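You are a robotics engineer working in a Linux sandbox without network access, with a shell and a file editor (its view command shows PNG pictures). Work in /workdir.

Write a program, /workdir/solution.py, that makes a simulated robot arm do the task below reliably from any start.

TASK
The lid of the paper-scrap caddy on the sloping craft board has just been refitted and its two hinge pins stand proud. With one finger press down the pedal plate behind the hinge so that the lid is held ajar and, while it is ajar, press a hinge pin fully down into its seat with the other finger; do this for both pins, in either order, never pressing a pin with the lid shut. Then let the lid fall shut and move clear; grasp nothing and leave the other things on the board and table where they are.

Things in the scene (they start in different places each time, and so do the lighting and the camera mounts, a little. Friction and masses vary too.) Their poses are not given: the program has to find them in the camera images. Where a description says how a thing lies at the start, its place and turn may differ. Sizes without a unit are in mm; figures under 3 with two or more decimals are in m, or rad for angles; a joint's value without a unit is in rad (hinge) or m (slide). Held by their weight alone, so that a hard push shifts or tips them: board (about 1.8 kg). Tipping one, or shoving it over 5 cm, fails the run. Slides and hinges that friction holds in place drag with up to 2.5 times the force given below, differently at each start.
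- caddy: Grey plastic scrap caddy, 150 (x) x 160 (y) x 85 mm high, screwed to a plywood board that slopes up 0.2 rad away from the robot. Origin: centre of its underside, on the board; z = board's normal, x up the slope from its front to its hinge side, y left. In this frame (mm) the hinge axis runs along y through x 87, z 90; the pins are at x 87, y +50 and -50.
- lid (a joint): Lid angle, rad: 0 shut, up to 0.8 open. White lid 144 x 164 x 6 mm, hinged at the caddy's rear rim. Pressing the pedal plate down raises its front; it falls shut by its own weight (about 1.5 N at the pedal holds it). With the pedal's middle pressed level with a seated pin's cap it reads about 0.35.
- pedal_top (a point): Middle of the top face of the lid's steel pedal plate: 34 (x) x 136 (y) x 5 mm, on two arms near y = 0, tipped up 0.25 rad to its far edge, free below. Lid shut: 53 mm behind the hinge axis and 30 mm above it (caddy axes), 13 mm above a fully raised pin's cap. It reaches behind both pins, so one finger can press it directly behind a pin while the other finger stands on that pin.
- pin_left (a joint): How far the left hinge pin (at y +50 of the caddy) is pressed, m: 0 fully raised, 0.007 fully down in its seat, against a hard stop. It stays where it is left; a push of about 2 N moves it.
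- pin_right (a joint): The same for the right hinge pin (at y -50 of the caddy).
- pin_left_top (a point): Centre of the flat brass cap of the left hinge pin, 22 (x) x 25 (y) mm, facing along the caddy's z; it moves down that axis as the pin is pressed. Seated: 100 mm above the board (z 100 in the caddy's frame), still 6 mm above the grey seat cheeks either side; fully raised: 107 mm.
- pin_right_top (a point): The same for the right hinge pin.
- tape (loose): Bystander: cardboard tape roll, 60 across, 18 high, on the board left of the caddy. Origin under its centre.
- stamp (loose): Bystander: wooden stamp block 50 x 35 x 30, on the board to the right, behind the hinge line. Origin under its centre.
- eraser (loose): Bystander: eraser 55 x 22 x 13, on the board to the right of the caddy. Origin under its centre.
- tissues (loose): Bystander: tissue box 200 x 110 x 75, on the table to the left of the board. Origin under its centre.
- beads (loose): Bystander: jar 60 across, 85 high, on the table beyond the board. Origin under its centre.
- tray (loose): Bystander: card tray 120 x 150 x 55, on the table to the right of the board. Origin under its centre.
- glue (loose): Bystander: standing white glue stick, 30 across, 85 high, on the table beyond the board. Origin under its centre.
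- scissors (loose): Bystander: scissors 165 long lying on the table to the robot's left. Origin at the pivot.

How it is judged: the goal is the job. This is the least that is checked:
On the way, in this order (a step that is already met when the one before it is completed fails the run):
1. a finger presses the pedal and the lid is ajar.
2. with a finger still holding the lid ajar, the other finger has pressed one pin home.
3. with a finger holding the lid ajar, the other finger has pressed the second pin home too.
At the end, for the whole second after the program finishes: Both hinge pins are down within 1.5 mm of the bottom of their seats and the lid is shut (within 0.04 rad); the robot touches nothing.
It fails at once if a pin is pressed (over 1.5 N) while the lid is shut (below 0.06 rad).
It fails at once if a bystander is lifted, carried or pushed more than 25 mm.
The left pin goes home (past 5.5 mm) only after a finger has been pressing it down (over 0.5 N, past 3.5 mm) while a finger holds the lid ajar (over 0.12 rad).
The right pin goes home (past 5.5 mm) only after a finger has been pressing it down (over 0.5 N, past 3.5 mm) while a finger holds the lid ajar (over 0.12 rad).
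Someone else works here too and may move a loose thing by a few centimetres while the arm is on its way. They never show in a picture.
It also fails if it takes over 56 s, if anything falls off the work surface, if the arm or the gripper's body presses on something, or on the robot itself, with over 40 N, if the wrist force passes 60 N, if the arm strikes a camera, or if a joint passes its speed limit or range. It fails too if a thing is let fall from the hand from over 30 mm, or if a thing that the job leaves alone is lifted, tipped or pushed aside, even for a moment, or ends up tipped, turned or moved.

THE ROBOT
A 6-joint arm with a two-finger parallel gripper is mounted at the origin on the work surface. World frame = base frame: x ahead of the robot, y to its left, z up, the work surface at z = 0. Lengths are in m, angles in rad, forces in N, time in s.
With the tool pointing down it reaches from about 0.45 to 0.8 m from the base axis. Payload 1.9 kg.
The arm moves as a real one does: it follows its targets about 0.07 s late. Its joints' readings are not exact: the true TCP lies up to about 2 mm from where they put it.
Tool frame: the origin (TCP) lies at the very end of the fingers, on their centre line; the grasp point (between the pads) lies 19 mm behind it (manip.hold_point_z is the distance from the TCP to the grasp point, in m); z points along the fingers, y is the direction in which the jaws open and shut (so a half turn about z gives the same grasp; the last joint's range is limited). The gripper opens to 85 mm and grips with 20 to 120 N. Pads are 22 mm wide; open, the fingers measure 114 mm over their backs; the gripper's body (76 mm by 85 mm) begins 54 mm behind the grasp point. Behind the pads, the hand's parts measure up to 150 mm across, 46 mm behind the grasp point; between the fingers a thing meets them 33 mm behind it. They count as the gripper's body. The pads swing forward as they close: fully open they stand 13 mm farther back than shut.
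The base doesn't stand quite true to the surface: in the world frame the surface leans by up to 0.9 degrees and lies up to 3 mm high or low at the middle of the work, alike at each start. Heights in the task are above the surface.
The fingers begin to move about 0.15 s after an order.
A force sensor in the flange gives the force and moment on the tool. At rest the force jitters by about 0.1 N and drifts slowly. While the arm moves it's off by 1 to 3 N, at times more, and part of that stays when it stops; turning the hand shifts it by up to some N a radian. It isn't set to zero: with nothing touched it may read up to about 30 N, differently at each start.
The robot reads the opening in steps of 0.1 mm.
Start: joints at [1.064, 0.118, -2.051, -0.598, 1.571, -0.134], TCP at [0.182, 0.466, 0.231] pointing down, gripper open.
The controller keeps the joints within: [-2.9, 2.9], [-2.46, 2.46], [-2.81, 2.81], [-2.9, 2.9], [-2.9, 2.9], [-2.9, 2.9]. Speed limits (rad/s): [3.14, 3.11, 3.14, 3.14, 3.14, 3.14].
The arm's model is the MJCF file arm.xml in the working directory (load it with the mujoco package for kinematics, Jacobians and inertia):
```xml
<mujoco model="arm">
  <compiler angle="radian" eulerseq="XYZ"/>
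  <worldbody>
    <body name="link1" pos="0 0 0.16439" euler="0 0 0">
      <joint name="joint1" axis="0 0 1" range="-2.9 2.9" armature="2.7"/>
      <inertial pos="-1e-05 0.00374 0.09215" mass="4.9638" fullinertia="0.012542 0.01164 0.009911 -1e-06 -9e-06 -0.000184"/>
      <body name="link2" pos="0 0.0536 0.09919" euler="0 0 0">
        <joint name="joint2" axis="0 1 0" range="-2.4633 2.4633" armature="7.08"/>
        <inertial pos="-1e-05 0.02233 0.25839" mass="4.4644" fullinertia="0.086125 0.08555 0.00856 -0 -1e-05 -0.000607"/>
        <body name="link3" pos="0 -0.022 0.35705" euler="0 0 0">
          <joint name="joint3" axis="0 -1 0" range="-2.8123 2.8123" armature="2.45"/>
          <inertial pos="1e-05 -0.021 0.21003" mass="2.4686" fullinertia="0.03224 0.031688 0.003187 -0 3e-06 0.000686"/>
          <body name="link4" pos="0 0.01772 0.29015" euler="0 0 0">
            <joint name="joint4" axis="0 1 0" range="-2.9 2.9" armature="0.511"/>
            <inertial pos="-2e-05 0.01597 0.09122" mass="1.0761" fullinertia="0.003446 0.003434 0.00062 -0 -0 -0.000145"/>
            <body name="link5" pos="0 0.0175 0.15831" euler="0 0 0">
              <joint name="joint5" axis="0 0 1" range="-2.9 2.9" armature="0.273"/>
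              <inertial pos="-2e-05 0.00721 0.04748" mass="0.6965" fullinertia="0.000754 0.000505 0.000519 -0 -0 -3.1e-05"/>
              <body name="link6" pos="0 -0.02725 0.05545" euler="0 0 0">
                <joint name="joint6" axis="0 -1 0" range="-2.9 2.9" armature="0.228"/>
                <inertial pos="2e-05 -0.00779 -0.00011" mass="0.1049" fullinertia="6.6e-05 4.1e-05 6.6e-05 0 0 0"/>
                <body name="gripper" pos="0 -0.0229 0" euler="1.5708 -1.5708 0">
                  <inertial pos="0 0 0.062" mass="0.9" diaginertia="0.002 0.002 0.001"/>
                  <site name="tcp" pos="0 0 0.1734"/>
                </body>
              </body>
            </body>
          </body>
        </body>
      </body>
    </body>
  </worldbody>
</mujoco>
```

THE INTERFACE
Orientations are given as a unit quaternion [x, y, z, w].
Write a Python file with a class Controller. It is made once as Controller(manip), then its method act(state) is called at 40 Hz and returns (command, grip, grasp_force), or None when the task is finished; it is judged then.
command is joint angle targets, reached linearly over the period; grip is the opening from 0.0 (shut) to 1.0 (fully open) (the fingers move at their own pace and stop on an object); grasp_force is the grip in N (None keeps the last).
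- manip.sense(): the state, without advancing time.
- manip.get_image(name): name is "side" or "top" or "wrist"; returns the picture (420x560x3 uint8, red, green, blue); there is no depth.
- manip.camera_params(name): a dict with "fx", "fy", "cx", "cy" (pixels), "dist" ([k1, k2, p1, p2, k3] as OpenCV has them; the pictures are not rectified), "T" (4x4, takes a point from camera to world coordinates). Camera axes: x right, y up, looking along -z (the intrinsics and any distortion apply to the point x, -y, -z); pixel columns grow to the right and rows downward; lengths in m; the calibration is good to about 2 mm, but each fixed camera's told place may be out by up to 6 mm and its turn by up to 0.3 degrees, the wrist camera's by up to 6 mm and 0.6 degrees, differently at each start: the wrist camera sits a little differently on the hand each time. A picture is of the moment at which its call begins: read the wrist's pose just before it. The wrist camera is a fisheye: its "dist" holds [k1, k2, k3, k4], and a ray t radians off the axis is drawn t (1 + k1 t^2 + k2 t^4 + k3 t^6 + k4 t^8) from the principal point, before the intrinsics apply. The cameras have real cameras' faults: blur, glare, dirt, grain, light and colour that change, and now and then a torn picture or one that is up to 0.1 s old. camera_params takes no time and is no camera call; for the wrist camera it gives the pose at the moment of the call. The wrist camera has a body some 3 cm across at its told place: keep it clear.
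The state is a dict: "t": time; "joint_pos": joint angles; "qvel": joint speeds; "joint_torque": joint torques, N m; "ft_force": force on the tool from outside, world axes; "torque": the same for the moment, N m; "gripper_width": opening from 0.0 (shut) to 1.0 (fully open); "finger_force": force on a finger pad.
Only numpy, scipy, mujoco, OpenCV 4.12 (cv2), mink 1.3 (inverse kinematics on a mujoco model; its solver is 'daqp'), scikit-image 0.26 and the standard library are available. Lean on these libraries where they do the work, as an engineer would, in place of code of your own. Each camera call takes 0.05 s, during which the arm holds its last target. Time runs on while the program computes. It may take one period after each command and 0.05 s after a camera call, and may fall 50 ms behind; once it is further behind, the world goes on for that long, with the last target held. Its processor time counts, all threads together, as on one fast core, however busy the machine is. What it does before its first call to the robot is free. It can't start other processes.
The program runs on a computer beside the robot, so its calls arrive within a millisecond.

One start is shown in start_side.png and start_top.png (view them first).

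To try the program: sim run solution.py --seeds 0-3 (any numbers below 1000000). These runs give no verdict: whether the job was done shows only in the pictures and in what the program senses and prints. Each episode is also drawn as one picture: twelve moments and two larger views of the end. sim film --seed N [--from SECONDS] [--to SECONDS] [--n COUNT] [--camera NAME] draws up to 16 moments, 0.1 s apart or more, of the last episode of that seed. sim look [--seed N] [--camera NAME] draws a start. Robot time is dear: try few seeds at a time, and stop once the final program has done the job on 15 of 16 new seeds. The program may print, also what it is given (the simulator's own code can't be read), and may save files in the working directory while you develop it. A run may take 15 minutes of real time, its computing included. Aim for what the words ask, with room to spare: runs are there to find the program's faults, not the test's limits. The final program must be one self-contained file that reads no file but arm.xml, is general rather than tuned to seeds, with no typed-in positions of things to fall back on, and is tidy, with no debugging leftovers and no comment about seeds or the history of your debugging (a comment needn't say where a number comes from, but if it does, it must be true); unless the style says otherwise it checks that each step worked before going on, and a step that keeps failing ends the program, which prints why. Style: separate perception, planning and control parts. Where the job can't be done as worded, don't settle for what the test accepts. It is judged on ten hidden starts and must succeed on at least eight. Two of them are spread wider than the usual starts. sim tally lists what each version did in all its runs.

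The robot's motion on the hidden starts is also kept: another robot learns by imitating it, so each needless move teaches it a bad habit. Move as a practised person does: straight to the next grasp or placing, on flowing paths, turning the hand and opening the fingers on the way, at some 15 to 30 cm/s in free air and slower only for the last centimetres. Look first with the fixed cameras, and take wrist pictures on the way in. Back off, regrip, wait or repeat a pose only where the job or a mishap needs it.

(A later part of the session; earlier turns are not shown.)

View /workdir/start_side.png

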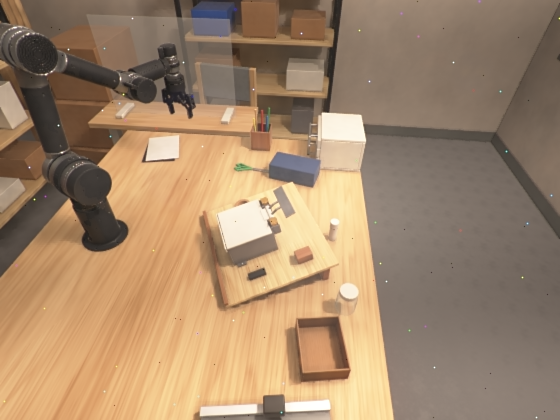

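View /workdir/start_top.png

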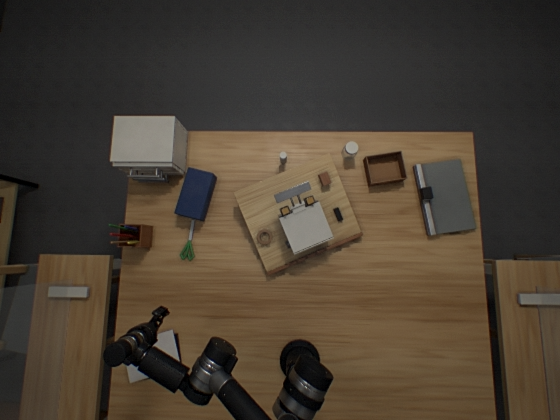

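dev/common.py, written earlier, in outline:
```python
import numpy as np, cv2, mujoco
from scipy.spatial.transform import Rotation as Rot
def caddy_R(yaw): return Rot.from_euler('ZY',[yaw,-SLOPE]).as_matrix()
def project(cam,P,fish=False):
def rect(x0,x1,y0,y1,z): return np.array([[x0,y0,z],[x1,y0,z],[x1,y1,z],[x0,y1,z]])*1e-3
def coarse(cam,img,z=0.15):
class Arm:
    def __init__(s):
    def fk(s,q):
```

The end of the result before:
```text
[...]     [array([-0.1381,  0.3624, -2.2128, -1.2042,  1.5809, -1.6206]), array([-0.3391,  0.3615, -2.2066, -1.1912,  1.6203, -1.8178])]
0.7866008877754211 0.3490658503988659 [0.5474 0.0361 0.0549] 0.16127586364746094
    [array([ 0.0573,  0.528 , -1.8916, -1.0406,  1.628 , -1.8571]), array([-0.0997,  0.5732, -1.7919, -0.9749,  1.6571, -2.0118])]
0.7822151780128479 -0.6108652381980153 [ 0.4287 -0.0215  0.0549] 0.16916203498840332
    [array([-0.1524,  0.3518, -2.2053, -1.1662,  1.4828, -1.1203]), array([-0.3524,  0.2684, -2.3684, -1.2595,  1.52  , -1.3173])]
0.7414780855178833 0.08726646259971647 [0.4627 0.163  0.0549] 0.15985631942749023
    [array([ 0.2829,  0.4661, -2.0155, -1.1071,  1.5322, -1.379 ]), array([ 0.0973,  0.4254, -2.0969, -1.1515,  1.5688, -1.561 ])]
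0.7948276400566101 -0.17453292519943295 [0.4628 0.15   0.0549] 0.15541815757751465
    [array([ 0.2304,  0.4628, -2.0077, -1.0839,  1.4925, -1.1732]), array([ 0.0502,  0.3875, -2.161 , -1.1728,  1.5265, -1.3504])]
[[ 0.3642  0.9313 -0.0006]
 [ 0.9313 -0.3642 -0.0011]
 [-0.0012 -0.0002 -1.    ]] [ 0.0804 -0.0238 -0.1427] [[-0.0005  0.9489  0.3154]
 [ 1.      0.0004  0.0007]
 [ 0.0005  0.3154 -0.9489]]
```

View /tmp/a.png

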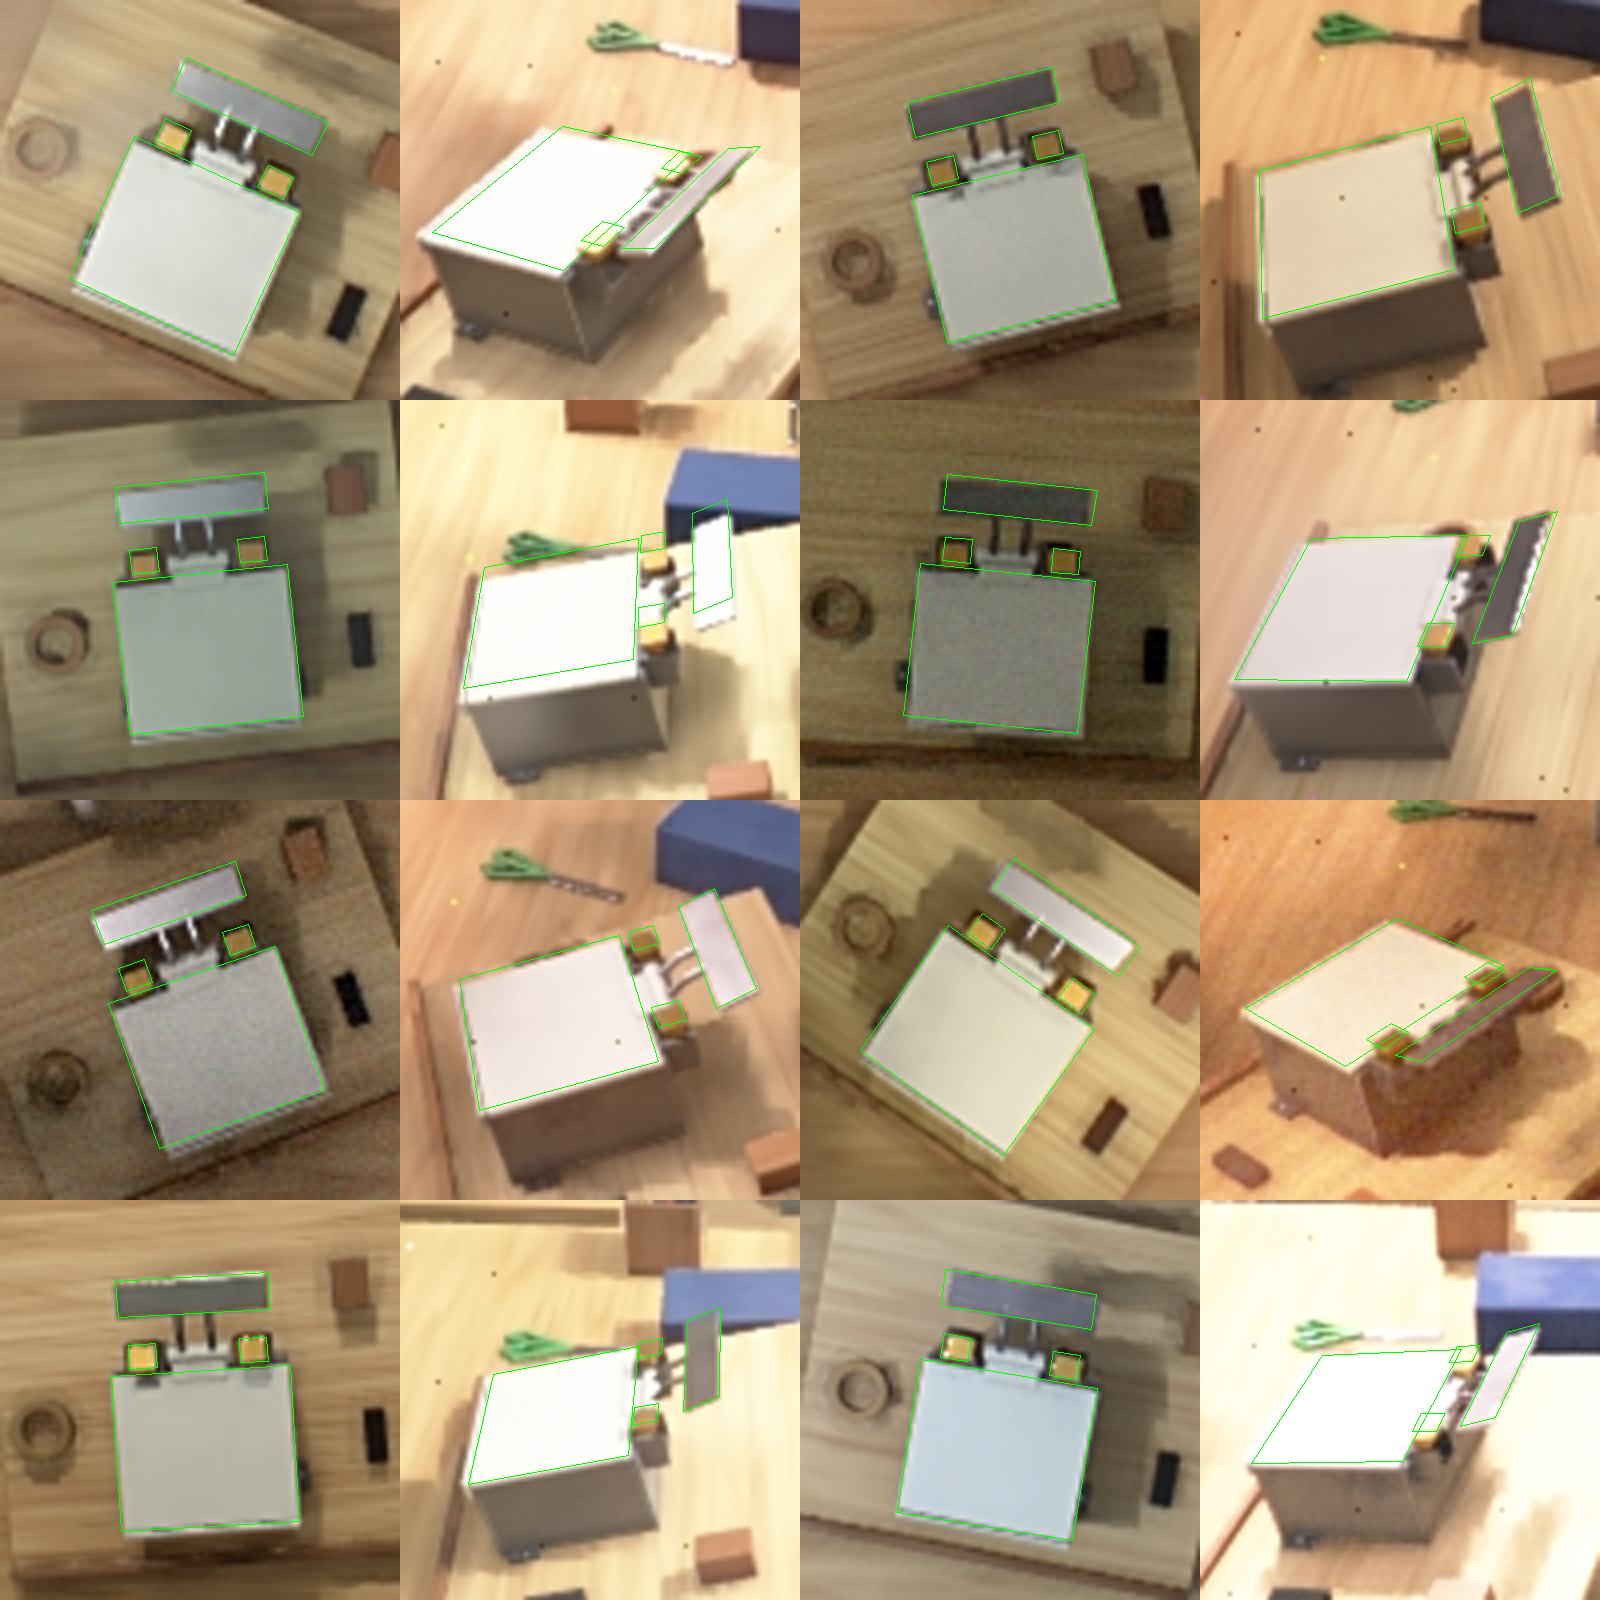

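```bash
cd /workdir; (cat dev/common.py; cat <<'E'
import pickle,time
class Controller:
    def __init__(s,m): s.m=m; s.g=s.run(); s.A=Arm()
    def act(s,st):
        s.st=st; return next(s.g,None)
    def run(s):
        m=s.m;d={n:(m.camera_params(n),m.get_image(n)) for n in['top','side']};d['w']=[]
        _,yaw,p=coarse(*d['top']);R=caddy_R(yaw);Rt=R@np.array([[0,1,0],[1,0,0],[0,0,-1]]);d['pose']=(yaw,p)
        q=s.st['joint_pos']
        for P,T in[((.116,.15,.22),2.),((.116,.05,.2),.7),((.116,-.05,.19),.7),((.116,-.05,.155),.5),((.116,.05,.155),.7)]:
            q1=s.A.ik(p+R@P,Rt,q);n=int(T*40)
            for i in range(1,n+9):
                u=min(1,i/n);u=u**3*(10-15*u+6*u*u);yield q+(q1-q)*u,.6,None
            q=q1;d['w'].append((m.camera_params('wrist'),m.get_image('wrist'),s.st))
        pickle.dump(d,open(f'/workdir/data/w{time.time_ns()}.pkl','wb'))
E
) > dev/cap2.py; sim run dev/cap2.py --seeds 0-3; python - <<'E'
import pickle,glob,cv2,numpy as np
D=[pickle.load(open(f,'rb')) for f in sorted(glob.glob('data/w*.pkl'))]
cv2.imwrite('/tmp/a.png',np.vstack([np.hstack([d['w'][i][1][:,:,::-1] for i in(0,1,3)]) for d in D]))
cv2.imwrite('/tmp/b.png',np.vstack([cv2.resize(D[0]['w'][i][1][120:380,100:460,::-1],None,fx=3.5,fy=3.5,interpolation=cv2.INTER_CUBIC) for i in(3,4)]))
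E
```

View /tmp/a.png

View /tmp/b.png

```text
seed 0: ran (7.34 s, 0.09 s of it while the program computed)
  peaks (forces smoothed over 0.04 s; joint_speed as a share of its limit): {'wrist_N': 1.4, 'joint_speed': 0.28}
seed 1: ran (7.34 s, 0.09 s of it while the program computed)
  peaks (forces smoothed over 0.04 s; joint_speed as a share of its limit): {'wrist_N': 1.47, 'joint_speed': 0.36}
seed 2: ran (7.34 s, 0.09 s of it while the program computed)
  peaks (forces smoothed over 0.04 s; joint_speed as a share of its limit): {'wrist_N': 1.27, 'joint_speed': 0.38}
seed 3: ran (7.34 s, 0.09 s of it while the program computed)
  peaks (forces smoothed over 0.04 s; joint_speed as a share of its limit): {'wrist_N': 1.32, 'joint_speed': 0.47}
seed 0 drawn, picture: /workdir/pics/film_12_0.png
seed 1 drawn, picture: /workdir/pics/film_12_1.png
seed 2 drawn, picture: /workdir/pics/film_12_2.png
seed 3 drawn, picture: /workdir/pics/film_12_3.png
4 run
```

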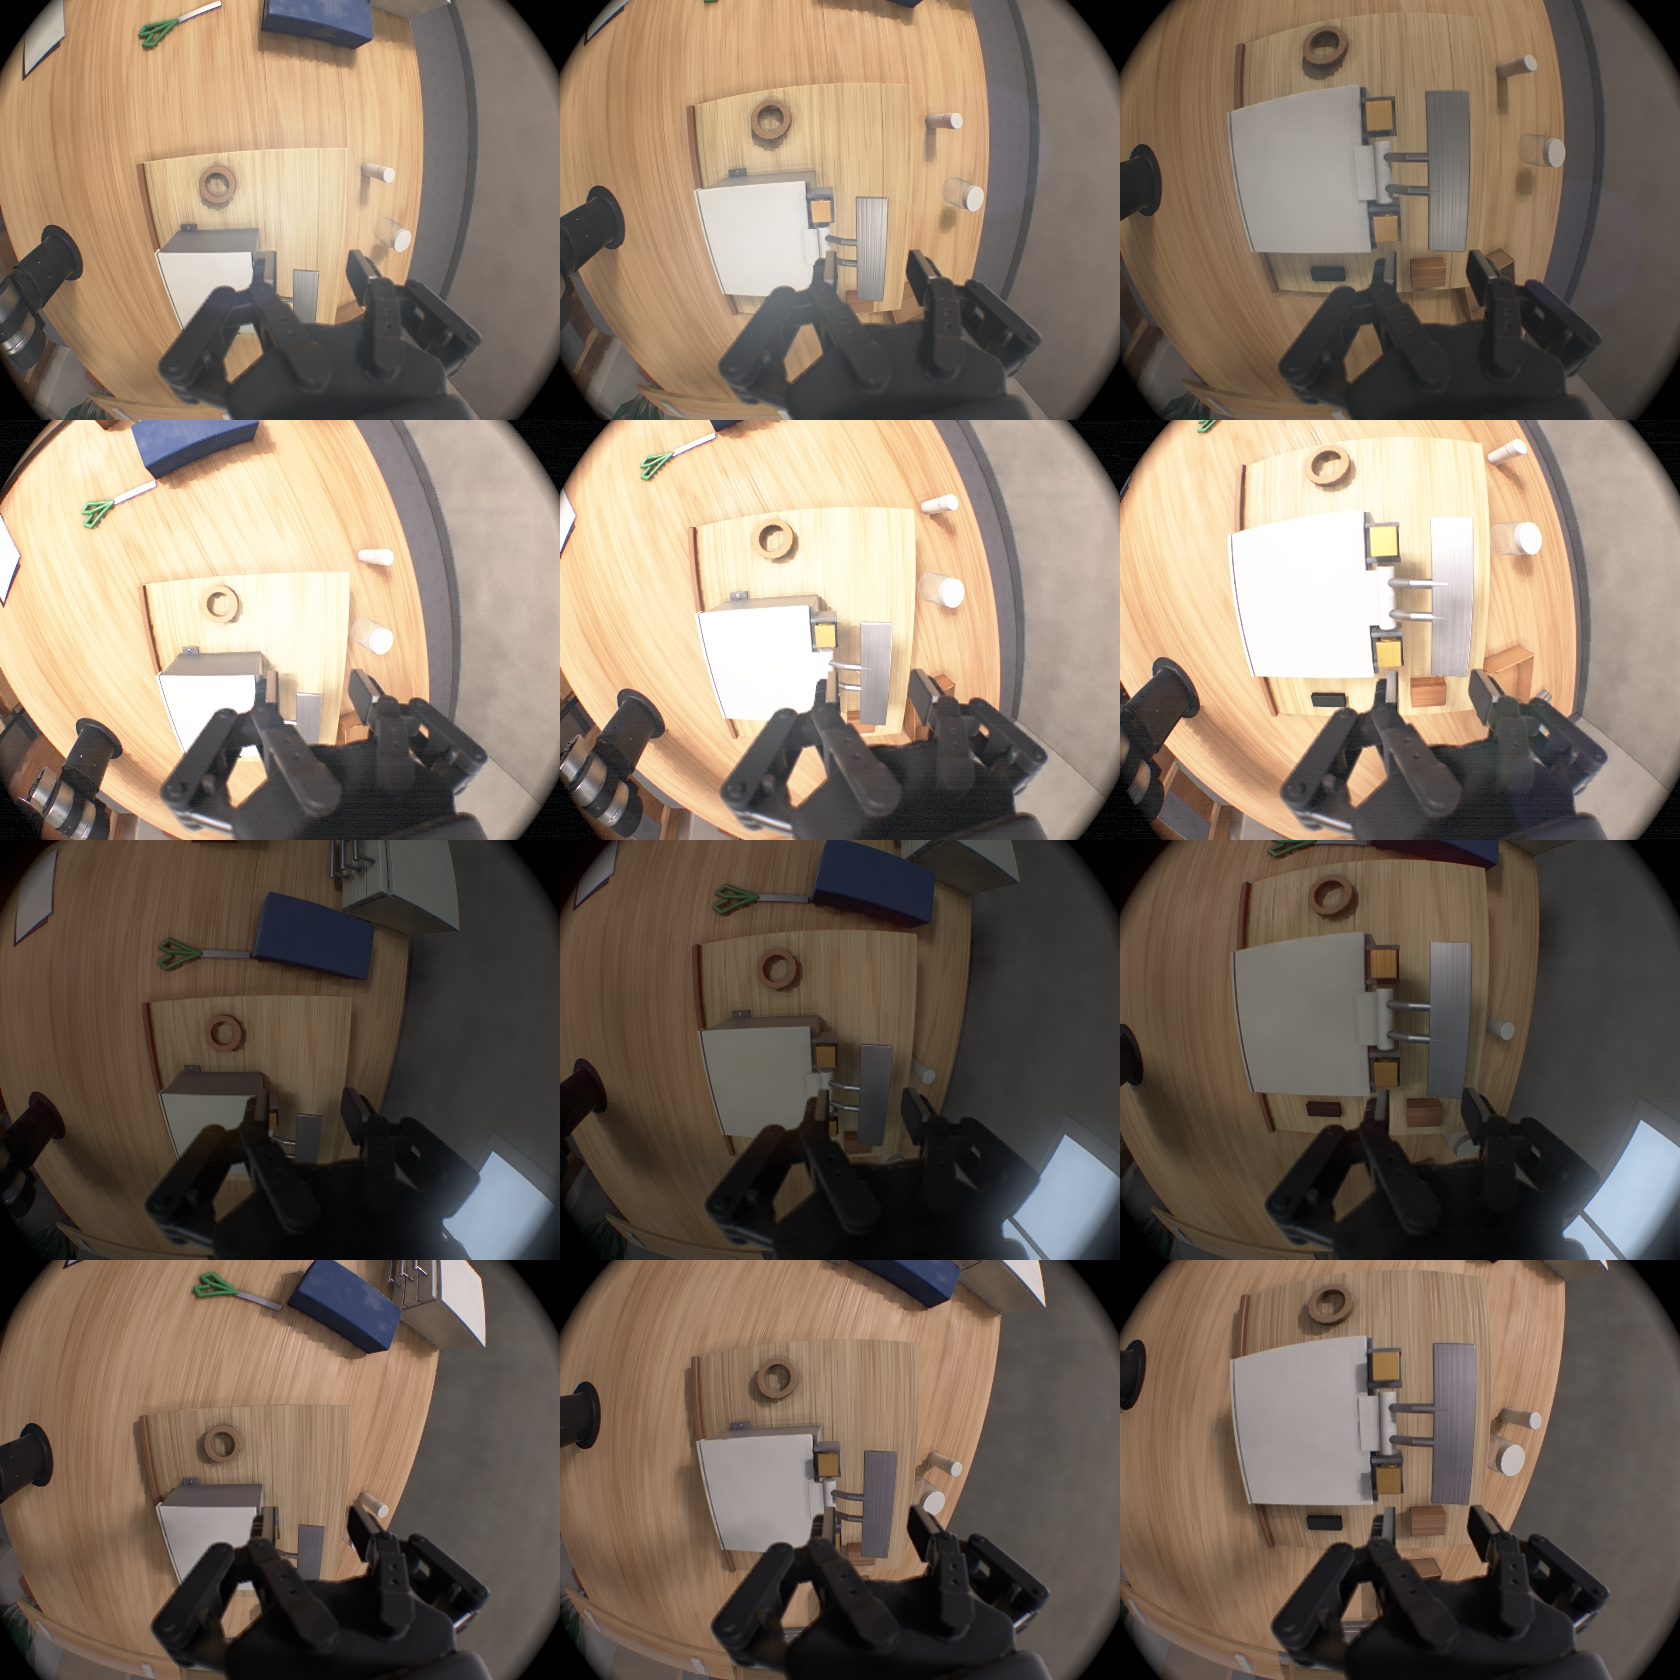

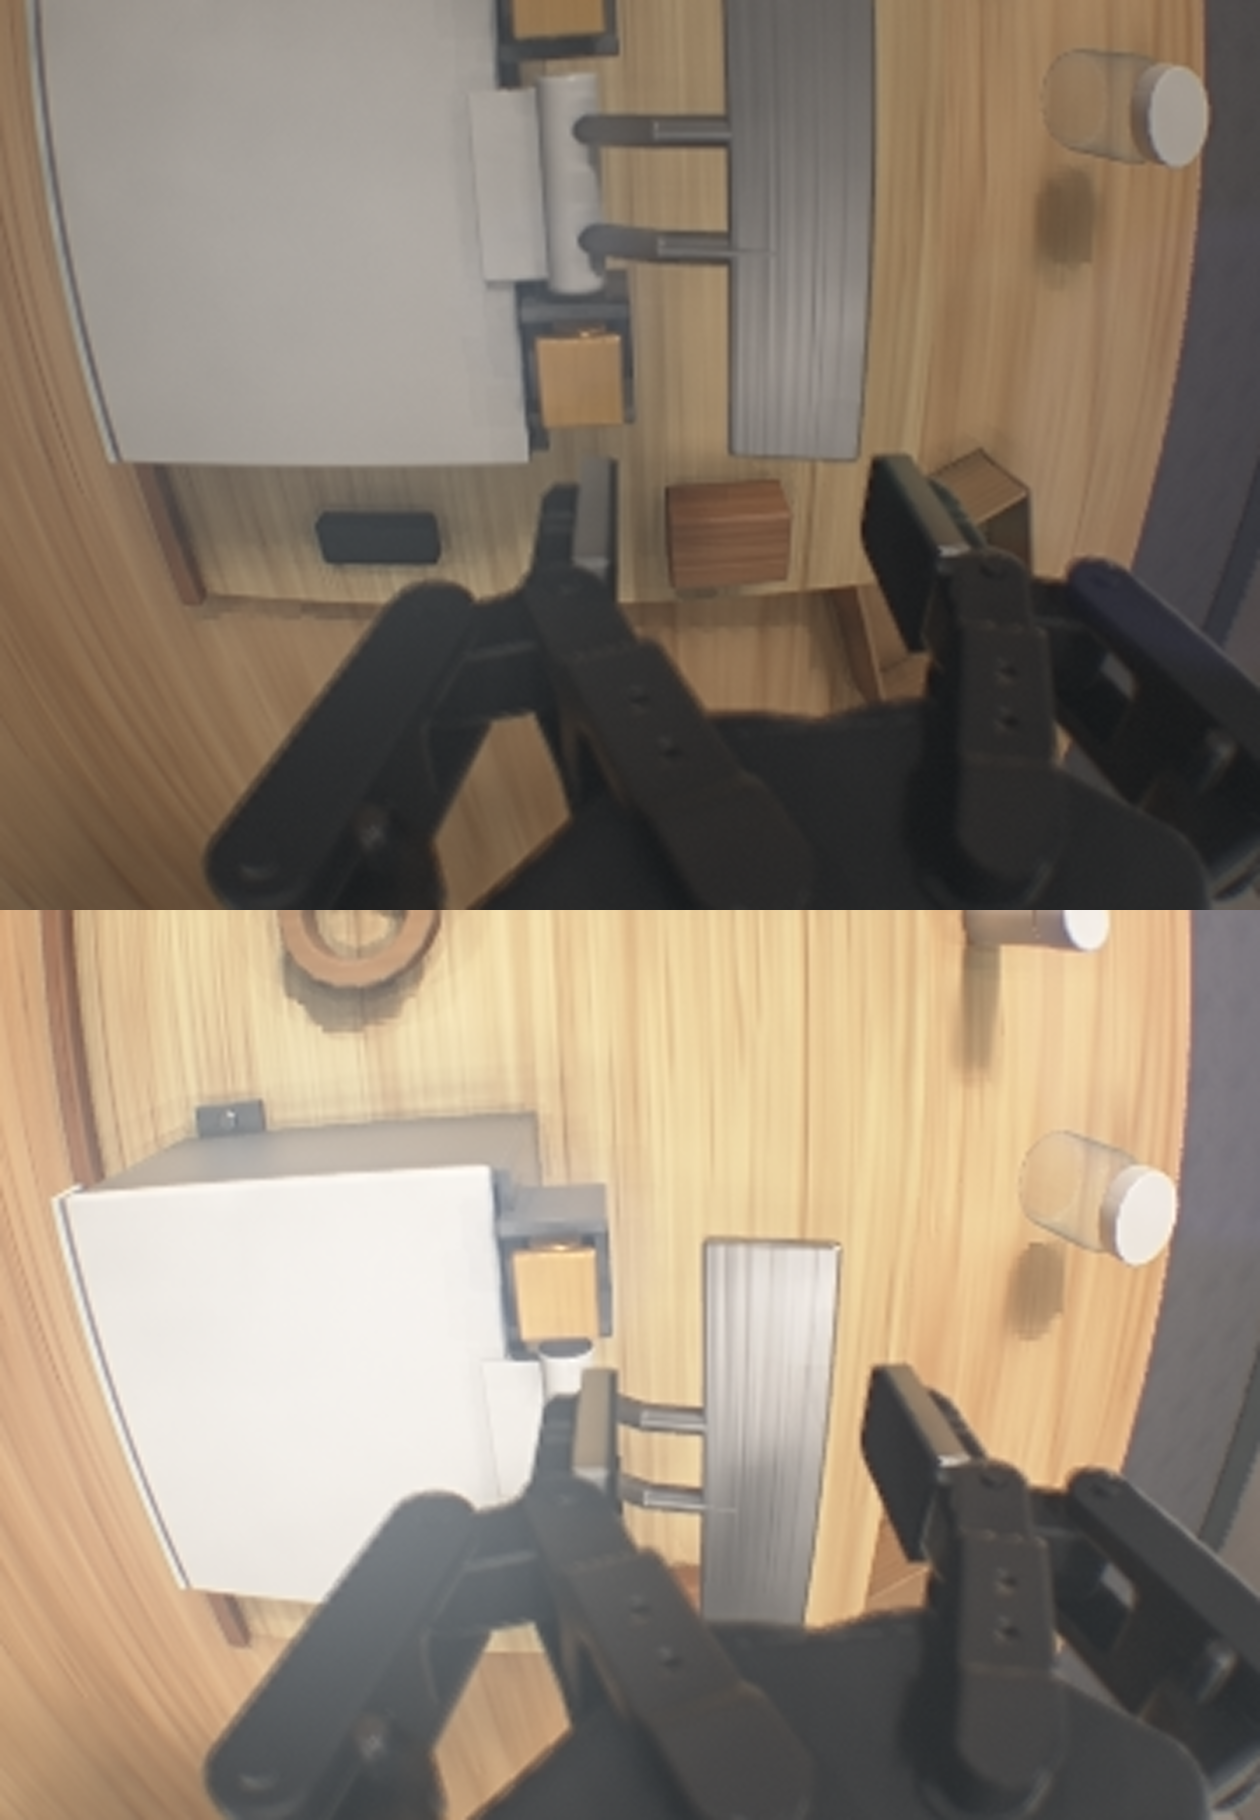

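```bash
cd /workdir; cat > dev/p1.py <<'E'
"""Seat the caddy's two hinge pins while the other finger holds the lid ajar.

The hand stands square to the board with its jaws opening up the slope, one
fingertip over a pin and the other over the pedal. The pedal stands higher than
the pin, so one straight push first lifts the lid and then seats the pin.
"""
from collections import namedtuple

import cv2
import mujoco
import numpy as np
from scipy.interpolate import BSpline
from scipy.spatial.transform import Rotation

cv2.setNumThreads(1)

MM = 1e-3
DT = 1 / 40

# Caddy geometry, in the caddy's frame.
SLOPE = 0.2
HINGE = np.array([87, 0, 90]) * MM
PEDAL_TOP = np.array([140, 0, 120]) * MM
PEDAL_TILT = 0.25
LID_TOP = np.array([-3, 0, 91]) * MM
PIN_X, PIN_Y = 87 * MM, 50 * MM
CAP_RAISED, CAP_SEATED = 107 * MM, 100 * MM

# Gripper geometry.
STROKE = 85 * MM
PAD_WIDTH, PAD_THICKNESS = 22 * MM, 7 * MM
FINGER_LINK, FINGER_LINK_OFFSET = 57.5 * MM, 5.5 * MM


class Failure(Exception):
    """A step of the job did not work; the message says why."""


def unit(v):
    return v / np.linalg.norm(v, axis=-1, keepdims=True)


def rot(vector):
    return cv2.Rodrigues(np.asarray(vector, float))[0]


class Pose(namedtuple("Pose", "p R")):
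    """Position and rotation matrix of a frame in the world."""

    def to_world(self, points):
        return np.asarray(points) @ self.R.T + self.p

    def to_local(self, points):
        return (points - self.p) @ self.R


def tip_setback(gap):
    """How far behind the TCP the fingertips stand at a given jaw gap."""
    def reach(g):
        return np.sqrt(FINGER_LINK ** 2 - (g / 2 - FINGER_LINK_OFFSET) ** 2)
    return reach(0.0) - reach(gap)


# ---------------------------------------------------------------- perception

class View:
    """One picture with its calibration and, for the wrist, the hand's state."""

    def __init__(self, name, image, params, tool=None, gap=None, velocity=np.zeros(3)):
        self.name, self.params = name, params
        self.tool, self.gap, self.velocity = tool, gap, velocity
        self.camera = Pose(params["T"][:3, 3], params["T"][:3, :3])
        light = cv2.log(cv2.GaussianBlur(image, (0, 0), 0.7).astype(np.float32) + 15)
        red, green, blue = cv2.split(light)
        self.features = cv2.merge([(red + green + blue) / 3, blue - red])

    def project(self, points, camera=None):
        """World points to pixels."""
        x, y, z = np.moveaxis((camera or self.camera).to_local(points) * [1, -1, -1], -1, 0)
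        c, k = self.params, self.params["dist"]
        if self.name == "wrist":
            r = np.hypot(x, y) + 1e-12
            t = np.arctan2(r, z)
            scale = t * np.polyval([*k[3::-1], 1], t * t) / r
            u, v = x * scale, y * scale
        else:
            x, y = x / z, y / z
            r2 = x * x + y * y
            scale = np.polyval([k[4], k[1], k[0], 1], r2)
            u = x * scale + 2 * k[2] * x * y + k[3] * (r2 + 2 * x * x)
            v = y * scale + 2 * k[3] * x * y + k[2] * (r2 + 2 * y * y)
        return np.stack([c["fx"] * u + c["cx"], c["fy"] * v + c["cy"]], -1)

    def sample(self, pixels):
        """Log brightness and blueness at a 2-D array of pixels."""
        return cv2.remap(self.features, pixels.astype(np.float32), None, cv2.INTER_LINEAR,
                         borderMode=cv2.BORDER_REPLICATE)

    def unoccluded(self, points, camera):
        """Which points the hand leaves in sight: it hides all from the pads' near side on."""
        if self.tool is None:
            return np.ones(len(points), bool)
        eye, local = self.tool.to_local(camera.p), self.tool.to_local(points)
        share = (-tip_setback(self.gap) - eye[2]) / (local[:, 2] - eye[2])
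        return eye[0] + share * (local[:, 0] - eye[0]) > PAD_WIDTH / 2 + 2 * MM

    def edge_strength(self, points, tangents, camera, offsets):
        """Contrast across each model edge point, at pixel offsets along the edge's normal."""
        pixels, ahead = self.project(np.stack([points, points + MM * tangents]), camera)
        along = unit(ahead - pixels)
        normals = along[:, ::-1] * [1, -1]
        line = pixels[:, None] + offsets[:, None] * normals[:, None]
        step = sum(self.sample(line + (s * along + 0.8 * normals)[:, None])
                   - self.sample(line + (s * along - 0.8 * normals)[:, None]) for s in (-1, 0, 1))
        return np.hypot(step[..., 0], 2 * step[..., 1]) / 3, pixels, normals


def segment(a, b, count):
    """Points and tangents spread over a straight edge, short of its ends."""
    a, b = np.asarray(a, float), np.asarray(b, float)
    points = a + np.linspace(0.15, 0.85, count)[:, None] * (b - a)
    return points, np.tile(unit(b - a), (count, 1))


def join(edges):
    return tuple(np.vstack(part) for part in zip(*edges))


class Plate:
    """A rectangular plate given by the pose of its top face."""

    def __init__(self, top, size, spacing):
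        self.top, self.size = top, np.array(size) * MM
        self.corners = self.size * [[-.5, -.5, 0], [.5, -.5, 0], [.5, .5, 0], [-.5, .5, 0]]
        ends = zip(self.corners, np.roll(self.corners, -1, 0))
        self.points, self.tangents = join(
            segment(a, b, max(5, int(np.linalg.norm(b - a) / spacing))) for a, b in ends)
        self.outward = np.cross(self.tangents, [0, 0, 1])

    def outline(self, eye, turn=0.0):
        """The silhouette from `eye`, with the plate turned about the hinge."""
        hinge = rot([0, turn, 0])
        top = Pose(HINGE + hinge @ (self.top.p - HINGE), hinge @ self.top.R)
        flank_seen = np.sum((top.to_local(eye) - self.points) * self.outward, 1) > 0
        points = self.points - np.outer(flank_seen, [0, 0, self.size[2]])
        return top.to_world(points), self.tangents @ top.R.T


LID = Plate(Pose(LID_TOP, np.eye(3)), (144, 164, 6), 14 * MM)
PEDAL = Plate(Pose(PEDAL_TOP, rot([0, -PEDAL_TILT, 0])), (34, 136, 5), 9 * MM)
CAPS = [Plate(Pose(np.array([PIN_X, y, CAP_RAISED]), np.eye(3)), (22, 25, 3), 4 * MM)
        for y in (PIN_Y, -PIN_Y)]


def caddy_edges(view, caddy, camera, lid_angle=0.0, caps=CAPS):
    """World points and tangents of the caddy's edges that are in sight."""
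    eye = caddy.to_local(camera.p)
    points, tangents = join([LID.outline(eye, lid_angle), PEDAL.outline(eye, lid_angle)]
                            + [cap.outline(eye) for cap in caps])
    points, tangents = caddy.to_world(points), tangents @ caddy.R.T
    seen = view.unoccluded(points, camera)
    return points[seen], tangents[seen]


def pad_edges(view):
    """World points and tangents of the pads' silhouette in the wrist picture."""
    eye = view.tool.to_local(view.camera.p)
    x, z = PAD_WIDTH / 2, -tip_setback(view.gap)
    edges = []
    for side in (-1, 1):
        inner, outer = side * view.gap / 2, side * (view.gap / 2 + PAD_THICKNESS)
        edges.append(segment([x, inner, z], [x, outer, z], 5))
        edges.append(segment([x, outer, z], [x, outer, z - 10 * MM], 5))
        if side * eye[1] < 0:
            edges.append(segment([x, inner, z], [-x, inner, z], 7))
        else:
            edges.append(segment([x, inner, z], [x, inner, z - 25 * MM], 7))
    points, tangents = join(edges)
    return view.tool.to_world(points), tangents @ view.tool.R.T


def edge_score(view, edges, camera, slack=1.0):
    """Mean saturated contrast, 0 to 1, within `slack` pixels of the given edges."""
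    if not len(edges[0]):
        return 0.0
    strength = view.edge_strength(*edges, camera, np.linspace(-slack, slack, 3))[0].max(1)
    return float(np.mean(strength / (strength + 0.12)))


def sloping(yaw):
    return rot([0, 0, yaw]) @ rot([0, -SLOPE, 0])


class CaddyFinder:
    """Finds the caddy anywhere in reach by matching its pale lid and pedal against the wood."""

    CELL = 5 * MM
    HALF = 32
    ANCHOR = np.array([30, 0, 91]) * MM

    def __init__(self):
        self.templates = []
        for yaw in np.radians(np.arange(-80, 81, 5)):
            template = np.zeros((2 * self.HALF + 1,) * 2 + (2,), np.float32)
            for plate, look in ((LID, (1, 1)), (PEDAL, (0.5, 1))):
                corners = (plate.top.to_world(plate.corners) - self.ANCHOR) @ sloping(yaw).T
                cells = corners[:, :2] / self.CELL + self.HALF
                cv2.fillConvexPoly(template, np.round(cells * 16).astype(np.int32), look, shift=4)
            self.templates.append((yaw, template))

    def match(self, view, low, high, height):
        """Best pose and its correlation, within an x-y box on a level plane."""
        xs, ys = (np.arange(a, b, self.CELL) for a, b in zip(low, high))
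        plane = np.dstack([*np.meshgrid(xs, ys), np.full((len(ys), len(xs)), height)])
        picture = view.sample(view.project(plane)) * np.float32([0.5, 1])
        found = []
        for yaw, template in self.templates:
            _, score, _, (i, j) = cv2.minMaxLoc(
                cv2.matchTemplate(picture, template, cv2.TM_CCOEFF_NORMED))
            found.append((score, yaw, plane[j + self.HALF, i + self.HALF]))
        score, yaw, anchor = max(found, key=lambda f: f[0])
        return Pose(anchor - sloping(yaw) @ self.ANCHOR, sloping(yaw)), score

    def locate(self, top, side):
        """Bearing from the top camera, then the height on that ray that suits both cameras."""
        caddy, score = self.match(top, (0.15, -0.55), (1.0, 0.55), 0.15)
        if score < 0.5:
            raise Failure(f"no caddy in the top picture (best match {score:.2f})")
        ray = caddy.to_world(self.ANCHOR) - top.camera.p
        poses = [Pose(caddy.p + ray / ray[2] * dz, caddy.R) for dz in np.arange(-60, 61, 4) * MM]
        return max(poses, key=lambda pose: sum(
            edge_score(v, caddy_edges(v, pose, v.camera), v.camera, 1.5) for v in (top, side)))


class CaddyTracker:
    """Iterated Kalman fit of the caddy's pose and the cameras' mounting errors to edges.

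    The wrist camera also sees the pads, which ties its mounting to the fingertips.
    """

    BLOCK = {"caddy": slice(0, 6), "top": slice(6, 12), "side": slice(12, 18),
             "wrist": slice(18, 24)}
    EDGE_SIGMA = 1.5        # px; generous, as the points of one edge err together
    AGE_SIGMA = 0.04        # s; a picture may be older than its pose

    def __init__(self, caddy):
        self.start = caddy
        self.x = np.zeros(24)
        sigma = [[0.02] * 3, [0.008, 0.008, 0.06]] + 2 * [[0.003] * 3, [0.003] * 3] \
            + [[0.003] * 3, [0.006] * 3]
        self.covariance = np.diag(np.square(np.concatenate(sigma)))

    def caddy(self, x=None):
        x = self.x if x is None else x
        return Pose(self.start.p + x[:3], rot(x[3:6]) @ self.start.R)

    def camera(self, view, x=None):
        error = (self.x if x is None else x)[self.BLOCK[view.name]]
        return Pose(view.camera.to_world(error[:3]), view.camera.R @ rot(error[3:]))

    def measure(self, view, x, reach):
        """Distances from the model's edges to the picture's, and their Jacobian.

        The last entry of x is the picture's age.
        """
        caddy, camera = self.caddy(x), self.camera(view, x)
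        caddy = Pose(caddy.p + x[-1] * view.velocity, caddy.R)
        points, tangents = caddy_edges(view, caddy, camera)
        on_caddy = slice(0, len(points))
        if view.tool is not None:
            points, tangents = join([(points, tangents), pad_edges(view)])
        offsets = np.arange(-reach, reach + 0.1, 0.5)
        strength, pixels, normals = view.edge_strength(points, tangents, camera, offsets)
        peak = np.zeros(strength.shape, bool)
        peak[:, 1:-1] = (strength[:, 1:-1] >= strength[:, :-2]) & (strength[:, 1:-1] > strength[:, 2:])
        merit = peak * np.sqrt(strength) * np.exp(-0.5 * (offsets / reach) ** 2)
        best = merit.argmax(1)
        contrast = (peak * strength)[np.arange(len(best)), best]
        distance = np.where(contrast > 0.05, offsets[best], np.inf)

        moved = view.project(points + 1e-4 * np.eye(3)[:, None], camera)
        slope = np.sum((moved - pixels) * normals, -1).T / 1e-4
        jacobian = np.zeros((len(points), len(x)))
        jacobian[on_caddy, :6] = np.hstack([slope, np.cross(points - caddy.p, slope)])[on_caddy]
        jacobian[on_caddy, -1] = slope[on_caddy] @ view.velocity
        jacobian[:, self.BLOCK[view.name]] = -np.hstack(
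            [slope @ camera.R, np.cross(points - camera.p, slope) @ camera.R])
        return distance, jacobian

    def update(self, views, reaches, min_support):
        """Fit the views; keep the result only if enough edge points agree with it."""
        prior = np.append(self.x, 0.0)
        information = np.diag(np.full(len(prior), self.AGE_SIGMA ** -2))
        information[:-1, :-1] = np.linalg.inv(self.covariance)
        x = prior.copy()
        for reach in reaches:
            measured = [self.measure(view, x, reach) for view in views]
            distance, jacobian = (np.concatenate(part) for part in zip(*measured))
            found = np.isfinite(distance)
            distance, jacobian = distance[found], jacobian[found]
            step = np.zeros(len(x))
            for scale in (reach, reach / 2, reach / 4, reach / 4):
                miss = distance - jacobian @ step
                weighted = jacobian.T / (1 + (miss / scale) ** 2) / self.EDGE_SIGMA ** 2
                posterior = information + weighted @ jacobian
                step = np.linalg.solve(posterior, weighted @ distance + information @ (prior - x))
            x += step
        self.support = np.sum(np.abs(distance - jacobian @ step) < 1.0) / len(found)
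        if self.support < min_support:
            return False
        self.x, self.covariance = x[:-1], np.linalg.inv(posterior)[:-1, :-1]
        return True

    def lid_angle(self, view):
        """The lid angle that best explains the edges of the lid and the pedal."""
        caddy, camera = self.caddy(), self.camera(view)
        return max(np.arange(0.0, 0.5, 0.02), key=lambda angle: edge_score(
            view, caddy_edges(view, caddy, camera, angle, caps=[]), camera))
E
cat > dev/t2.py <<'E'
import sys;sys.path.insert(0,'dev')
from p1 import *
from common import Arm
import pickle,glob,time
np.set_printoptions(precision=1,suppress=True,linewidth=160)
A=Arm();F=CaddyFinder();out=[]
def draw(v,img,tr,box,k):
    x0,y0,w,h=box
    o=cv2.resize(img[y0:y0+h,x0:x0+w,::-1],None,fx=k,fy=k,interpolation=cv2.INTER_CUBIC)
    cam=tr.camera(v);P=caddy_edges(v,tr.caddy(),cam)[0]
    if v.tool is not None:P=np.vstack([P,pad_edges(v)[0]])
    for u in v.project(P,cam): cv2.circle(o,tuple(((u-[x0,y0]+.5)*k).astype(int).tolist()),1,(0,0,255),-1)
    return o
for f in sorted(glob.glob('data/[sw]*.pkl')):
    d=pickle.load(open(f,'rb'));t=time.time()
    V=[View(n,d[n][1],d[n][0]) for n in('top','side')]
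    c=F.locate(*V);t1=time.time();tr=CaddyTracker(c);tr.update(V,(4,3,2.5,2),0)
    print(c.p*1e3,tr.caddy().p*1e3,round(tr.support,2),round(t1-t,3),round(time.time()-t1,3))
    if 'w' in d:
        for i in(2,3,4):
            p,im,st=d['w'][i];v=View('wrist',im,p,Pose(*A.fk(st['joint_pos'])),st['gripper_width']*STROKE)
            t=time.time();tr.update([v],(12,8,5,3,2.5),0)
            print('   ',tr.caddy().to_world(HINGE)*1e3,'rot',np.degrees(tr.x[3:6]),'mount',tr.x[18:21]*1e3,np.degrees(tr.x[21:]),round(tr.support,2),round(time.time()-t,3),tr.lid_angle(v),st['gripper_width'])
            if i==3: out.append(draw(v,im,tr,(100,70,290,230),3))
cv2.imwrite('/tmp/a.png',np.vstack([np.hstack(out[i:i+2]) for i in(0,2)]))
E
python dev/t2.py
```

View /tmp/a.png

```text
[439.7   4.6  50.9] [434.6   2.9  54.1] 0.77 0.118 0.013
[504.7 -29.   42.9] [504.4 -31.8  49.8] 0.72 0.117 0.006
[540.  109.4  42.9] [537.1 107.2  42.2] 0.79 0.119 0.006
[443.8 -44.5  50.9] [439.6 -46.7  53.3] 0.72 0.125 0.006
[550.   36.   46.9] [544.9  31.9  56.1] 0.73 0.119 0.006
[425.7 -23.8  50.9] [426.  -19.7  51.6] 0.75 0.122 0.006
[463.9 164.4  50.9] [462.1 164.2  53.6] 0.7 0.117 0.006
[464.1 152.4  46.9] [460.7 148.6  55. ] 0.73 0.119 0.006
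[443.8 -44.5  50.9] [439.6 -46.7  53.3] 0.72 0.117 0.006
    [502.  -49.7 152.6] rot [-0.   0.2  2.6] mount [-1.3  5.5 -0.8] [ 0.2 -0.  -0. ] 0.92 0.008 0.04 0.6001522248243559
    [501.9 -50.1 152.8] rot [0.  0.2 2.6] mount [-1.3  5.9 -0.8] [ 0.1 -0.   0.1] 0.86 0.007 0.06 0.6001522248243559
    [501.6 -50.1 152.7] rot [-0.   0.3  2.9] mount [-1.6  5.9 -0.8] [ 0.1 -0.1  0.3] 0.77 0.006 0.0 0.6001522248243559
[439.7   4.6  50.9] [434.6   2.9  54.1] 0.77 0.124 0.006
    [494.1 -22.4 157. ] rot [0.2 0.4 2.1] mount [-2.7  5.3 -1.2] [ 0.2 -0.2 -0.3] 0.86 0.007 0.04 0.6001522248243559
    [494.4 -23.3 156.3] rot [0.1 0.6 2.1] mount [-3.1  5.5 -1.8] [ 0.1 -0.3 -0.3] 0.79 0.006 0.04 0.6001522248243559
    [494.5 -23.3 156.2] rot [0.2 0.6 2. ] mount [-3.2  5.6 -1.8] [ 0.1 -0.3 -0.3] 0.81 0.006 0.0 0.6001522248243559
[540.  109.4  42.9] [537.1 107.2  42.2] 0.79 0.114 0.006
    [605.2 106.7 153. ] rot [-0.1  0.2  0.3] mount [ 3.   4.3 -0.7] [ 0.2 -0.1 -0.1] 0.88 0.007 0.04 0.6001522248243559
    [605.5 106.5 152.7] rot [-0.1  0.2  0.3] mount [ 2.8  4.3 -0.9] [ 0.2 -0.2 -0.1] 0.83 0.006 0.04 0.6001522248243559
    [605.4 106.3 153. ] rot [-0.   0.2  0.4] mount [ 2.8  4.4 -0.9] [ 0.2 -0.2 -0.1] 0.64 0.006 0.0 0.6001522248243559
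[504.7 -29.   42.9] [504.4 -31.8  49.8] 0.72 0.116 0.006
    [568.1  -8.6 153.9] rot [-0.1  0.2  0.9] mount [-0.7  2.6 -3.5] [-0.   0.  -0.1] 0.82 0.007 0.06 0.6001522248243559
    [568.3  -8.8 153.8] rot [-0.   0.2  0.8] mount [-0.6  2.8 -3.8] [-0.1  0.  -0.1] 0.86 0.006 0.06 0.6001522248243559
    [568.2  -9.  153.8] rot [0.  0.2 1. ] mount [-0.7  2.9 -3.9] [-0.1  0.  -0. ] 0.76 0.005 0.04 0.6001522248243559
```

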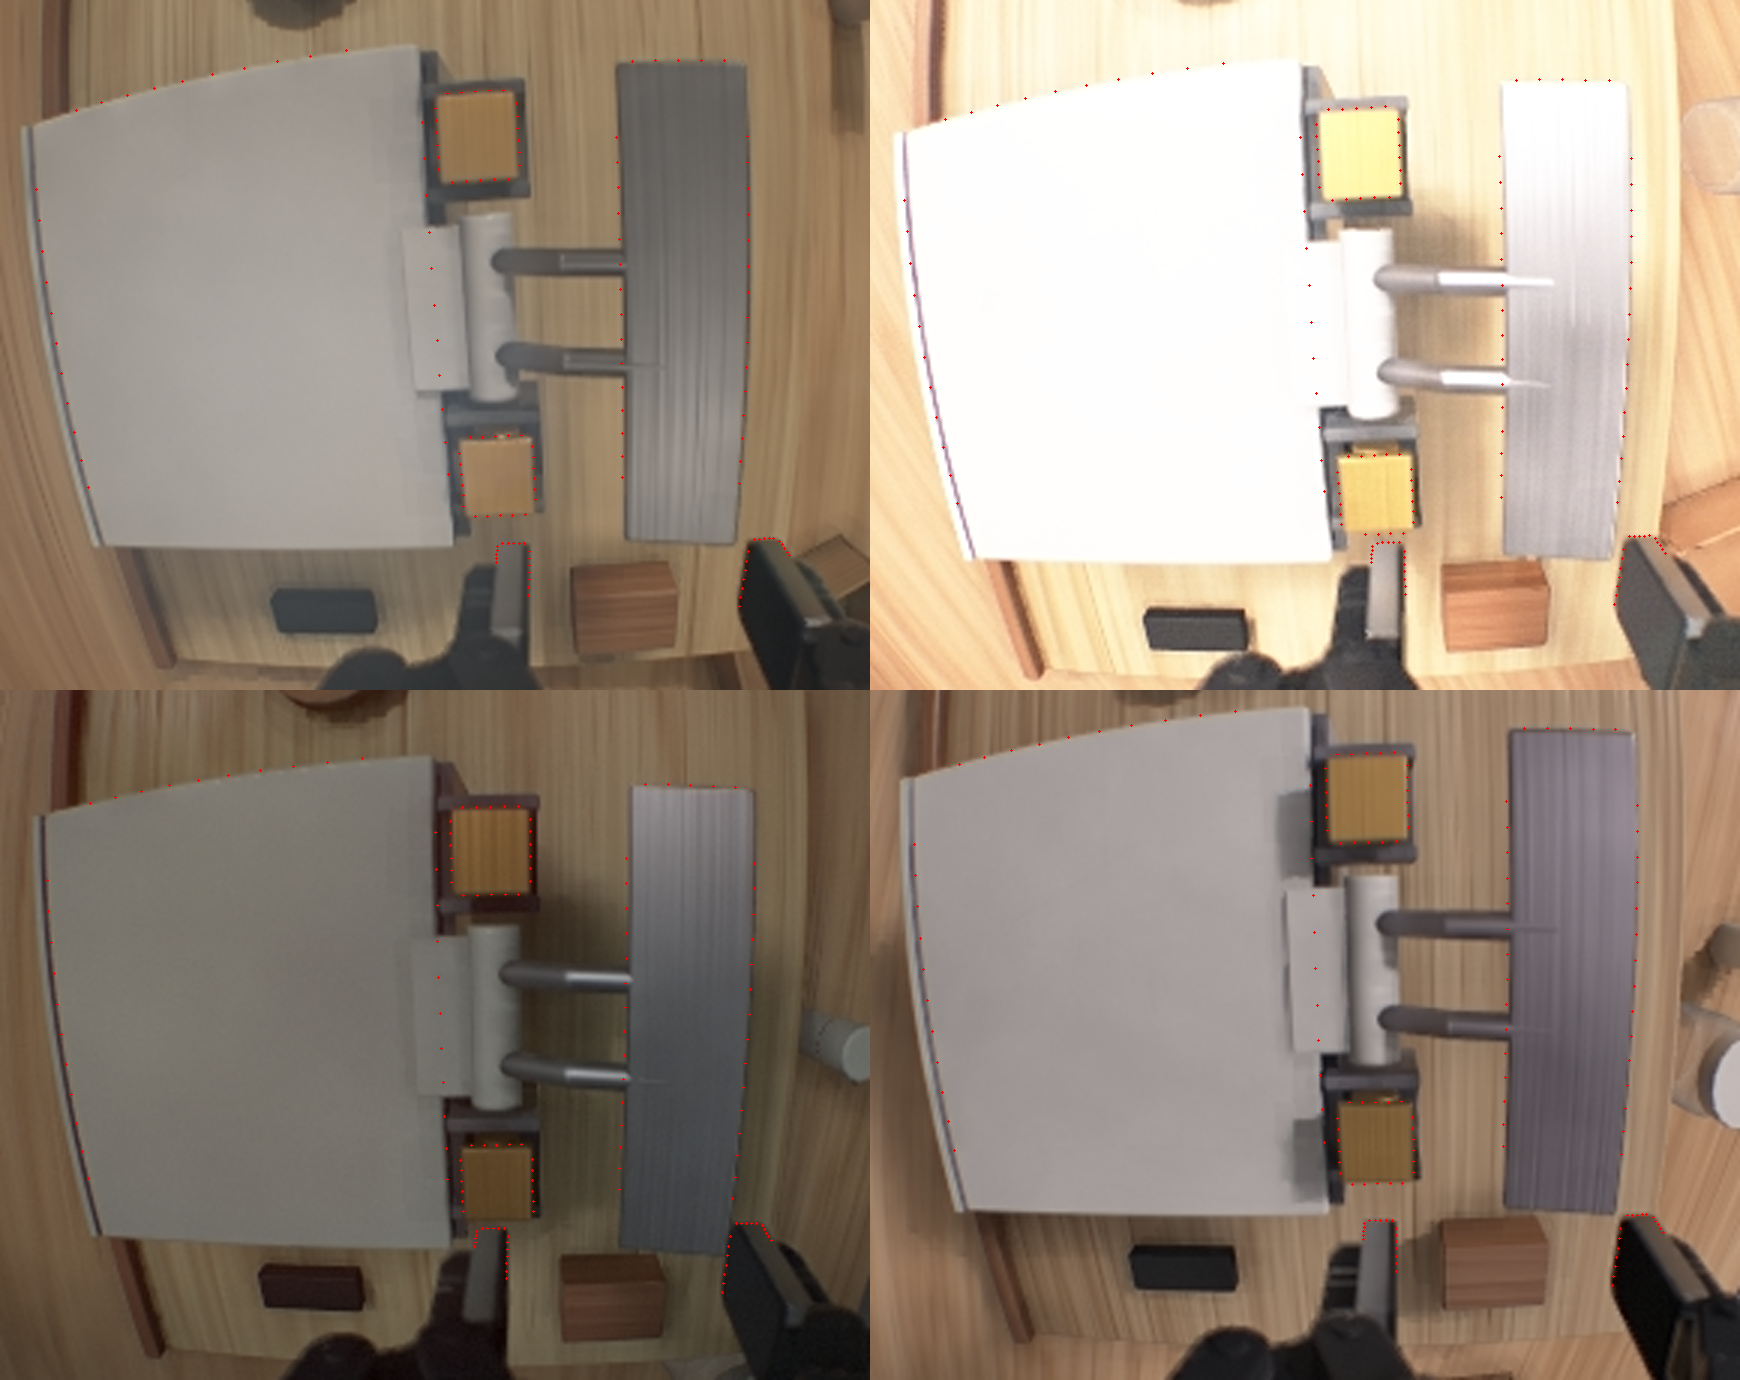

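```bash
cd /workdir; cat > dev/t3.py <<'E'
import sys;sys.path.insert(0,'dev')
from p1 import *
import p1
from common import Arm
import pickle,glob,time
np.set_printoptions(precision=1,suppress=True,linewidth=160)
A=Arm();F=CaddyFinder();out=[]
for f in sorted(glob.glob('data/w*.pkl')):
    d=pickle.load(open(f,'rb'))
    V=[View(n,d[n][1],d[n][0]) for n in('top','side')]
    tr=CaddyTracker(F.locate(*V));tr.update(V,(4,3,2.5,2),0)
    for i in(2,3):
        p,im,st=d['w'][i];v=View('wrist',im,p,Pose(*A.fk(st['joint_pos'])),st['gripper_width']*STROKE)
        tr.update([v],(12,8,5,3,2.5),0)
        c=tr.caddy();cam=tr.camera(v);row=[]
        for pl in [LID,PEDAL]+CAPS:
            P,T=pl.outline(c.to_local(cam.p))
            for o in([0,-1,0],[1,0,0],[0,1,0],[-1,0,0]):
                m=pl.outward@o>.9; ds=np.arange(-3,3.01,.25)
                s=[v.edge_strength(c.to_world(P[m]+dd*MM*np.array(o)),T[m]@c.R.T,cam,np.zeros(1))[0].mean() for dd in ds]
                row.append(ds[np.argmax(s)])
        print(np.array(row).reshape(4,4).tolist())
E
python dev/t3.py
```

```text
[[0.25, -0.25, 0.0, -0.5], [-0.25, -0.25, -0.25, -0.5], [0.25, -0.5, 0.25, 0.25], [0.25, -0.25, 0.25, 0.25]]
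[[0.5, 0.0, -0.25, -0.25], [0.0, 0.75, -0.25, -0.5], [0.5, -0.25, 0.25, 0.25], [0.25, -0.25, 0.0, 0.25]]
[[0.0, 0.25, -0.25, -2.0], [-1.25, -0.25, -0.5, -1.25], [0.75, 2.0, 0.25, 0.0], [-0.25, -0.25, 3.0, 0.5]]
[[-0.25, 0.5, -0.25, 3.0], [-0.5, -0.25, -0.5, -1.25], [0.5, 1.75, 0.25, -0.25], [-0.5, 0.0, 3.0, 0.0]]
[[0.0, -0.5, -0.25, 0.0], [-0.75, 0.0, -0.5, -1.0], [0.0, 1.75, 0.25, 0.5], [-0.25, -0.5, 3.0, 0.25]]
[[0.0, -0.5, -0.25, 0.0], [0.0, 0.0, -0.5, -1.0], [0.0, 1.5, 0.25, 0.0], [0.0, -0.25, 3.0, 0.0]]
[[0.0, 0.0, 0.25, 0.0], [-1.0, 0.0, 0.0, -0.5], [0.5, -0.75, -0.5, 1.0], [0.0, 1.25, 2.5, 1.0]]
[[0.25, 0.25, 0.0, 0.0], [-1.25, 0.25, 0.0, -0.75], [0.25, -0.5, -0.25, 0.5], [-0.5, 1.5, 3.0, 0.5]]
```

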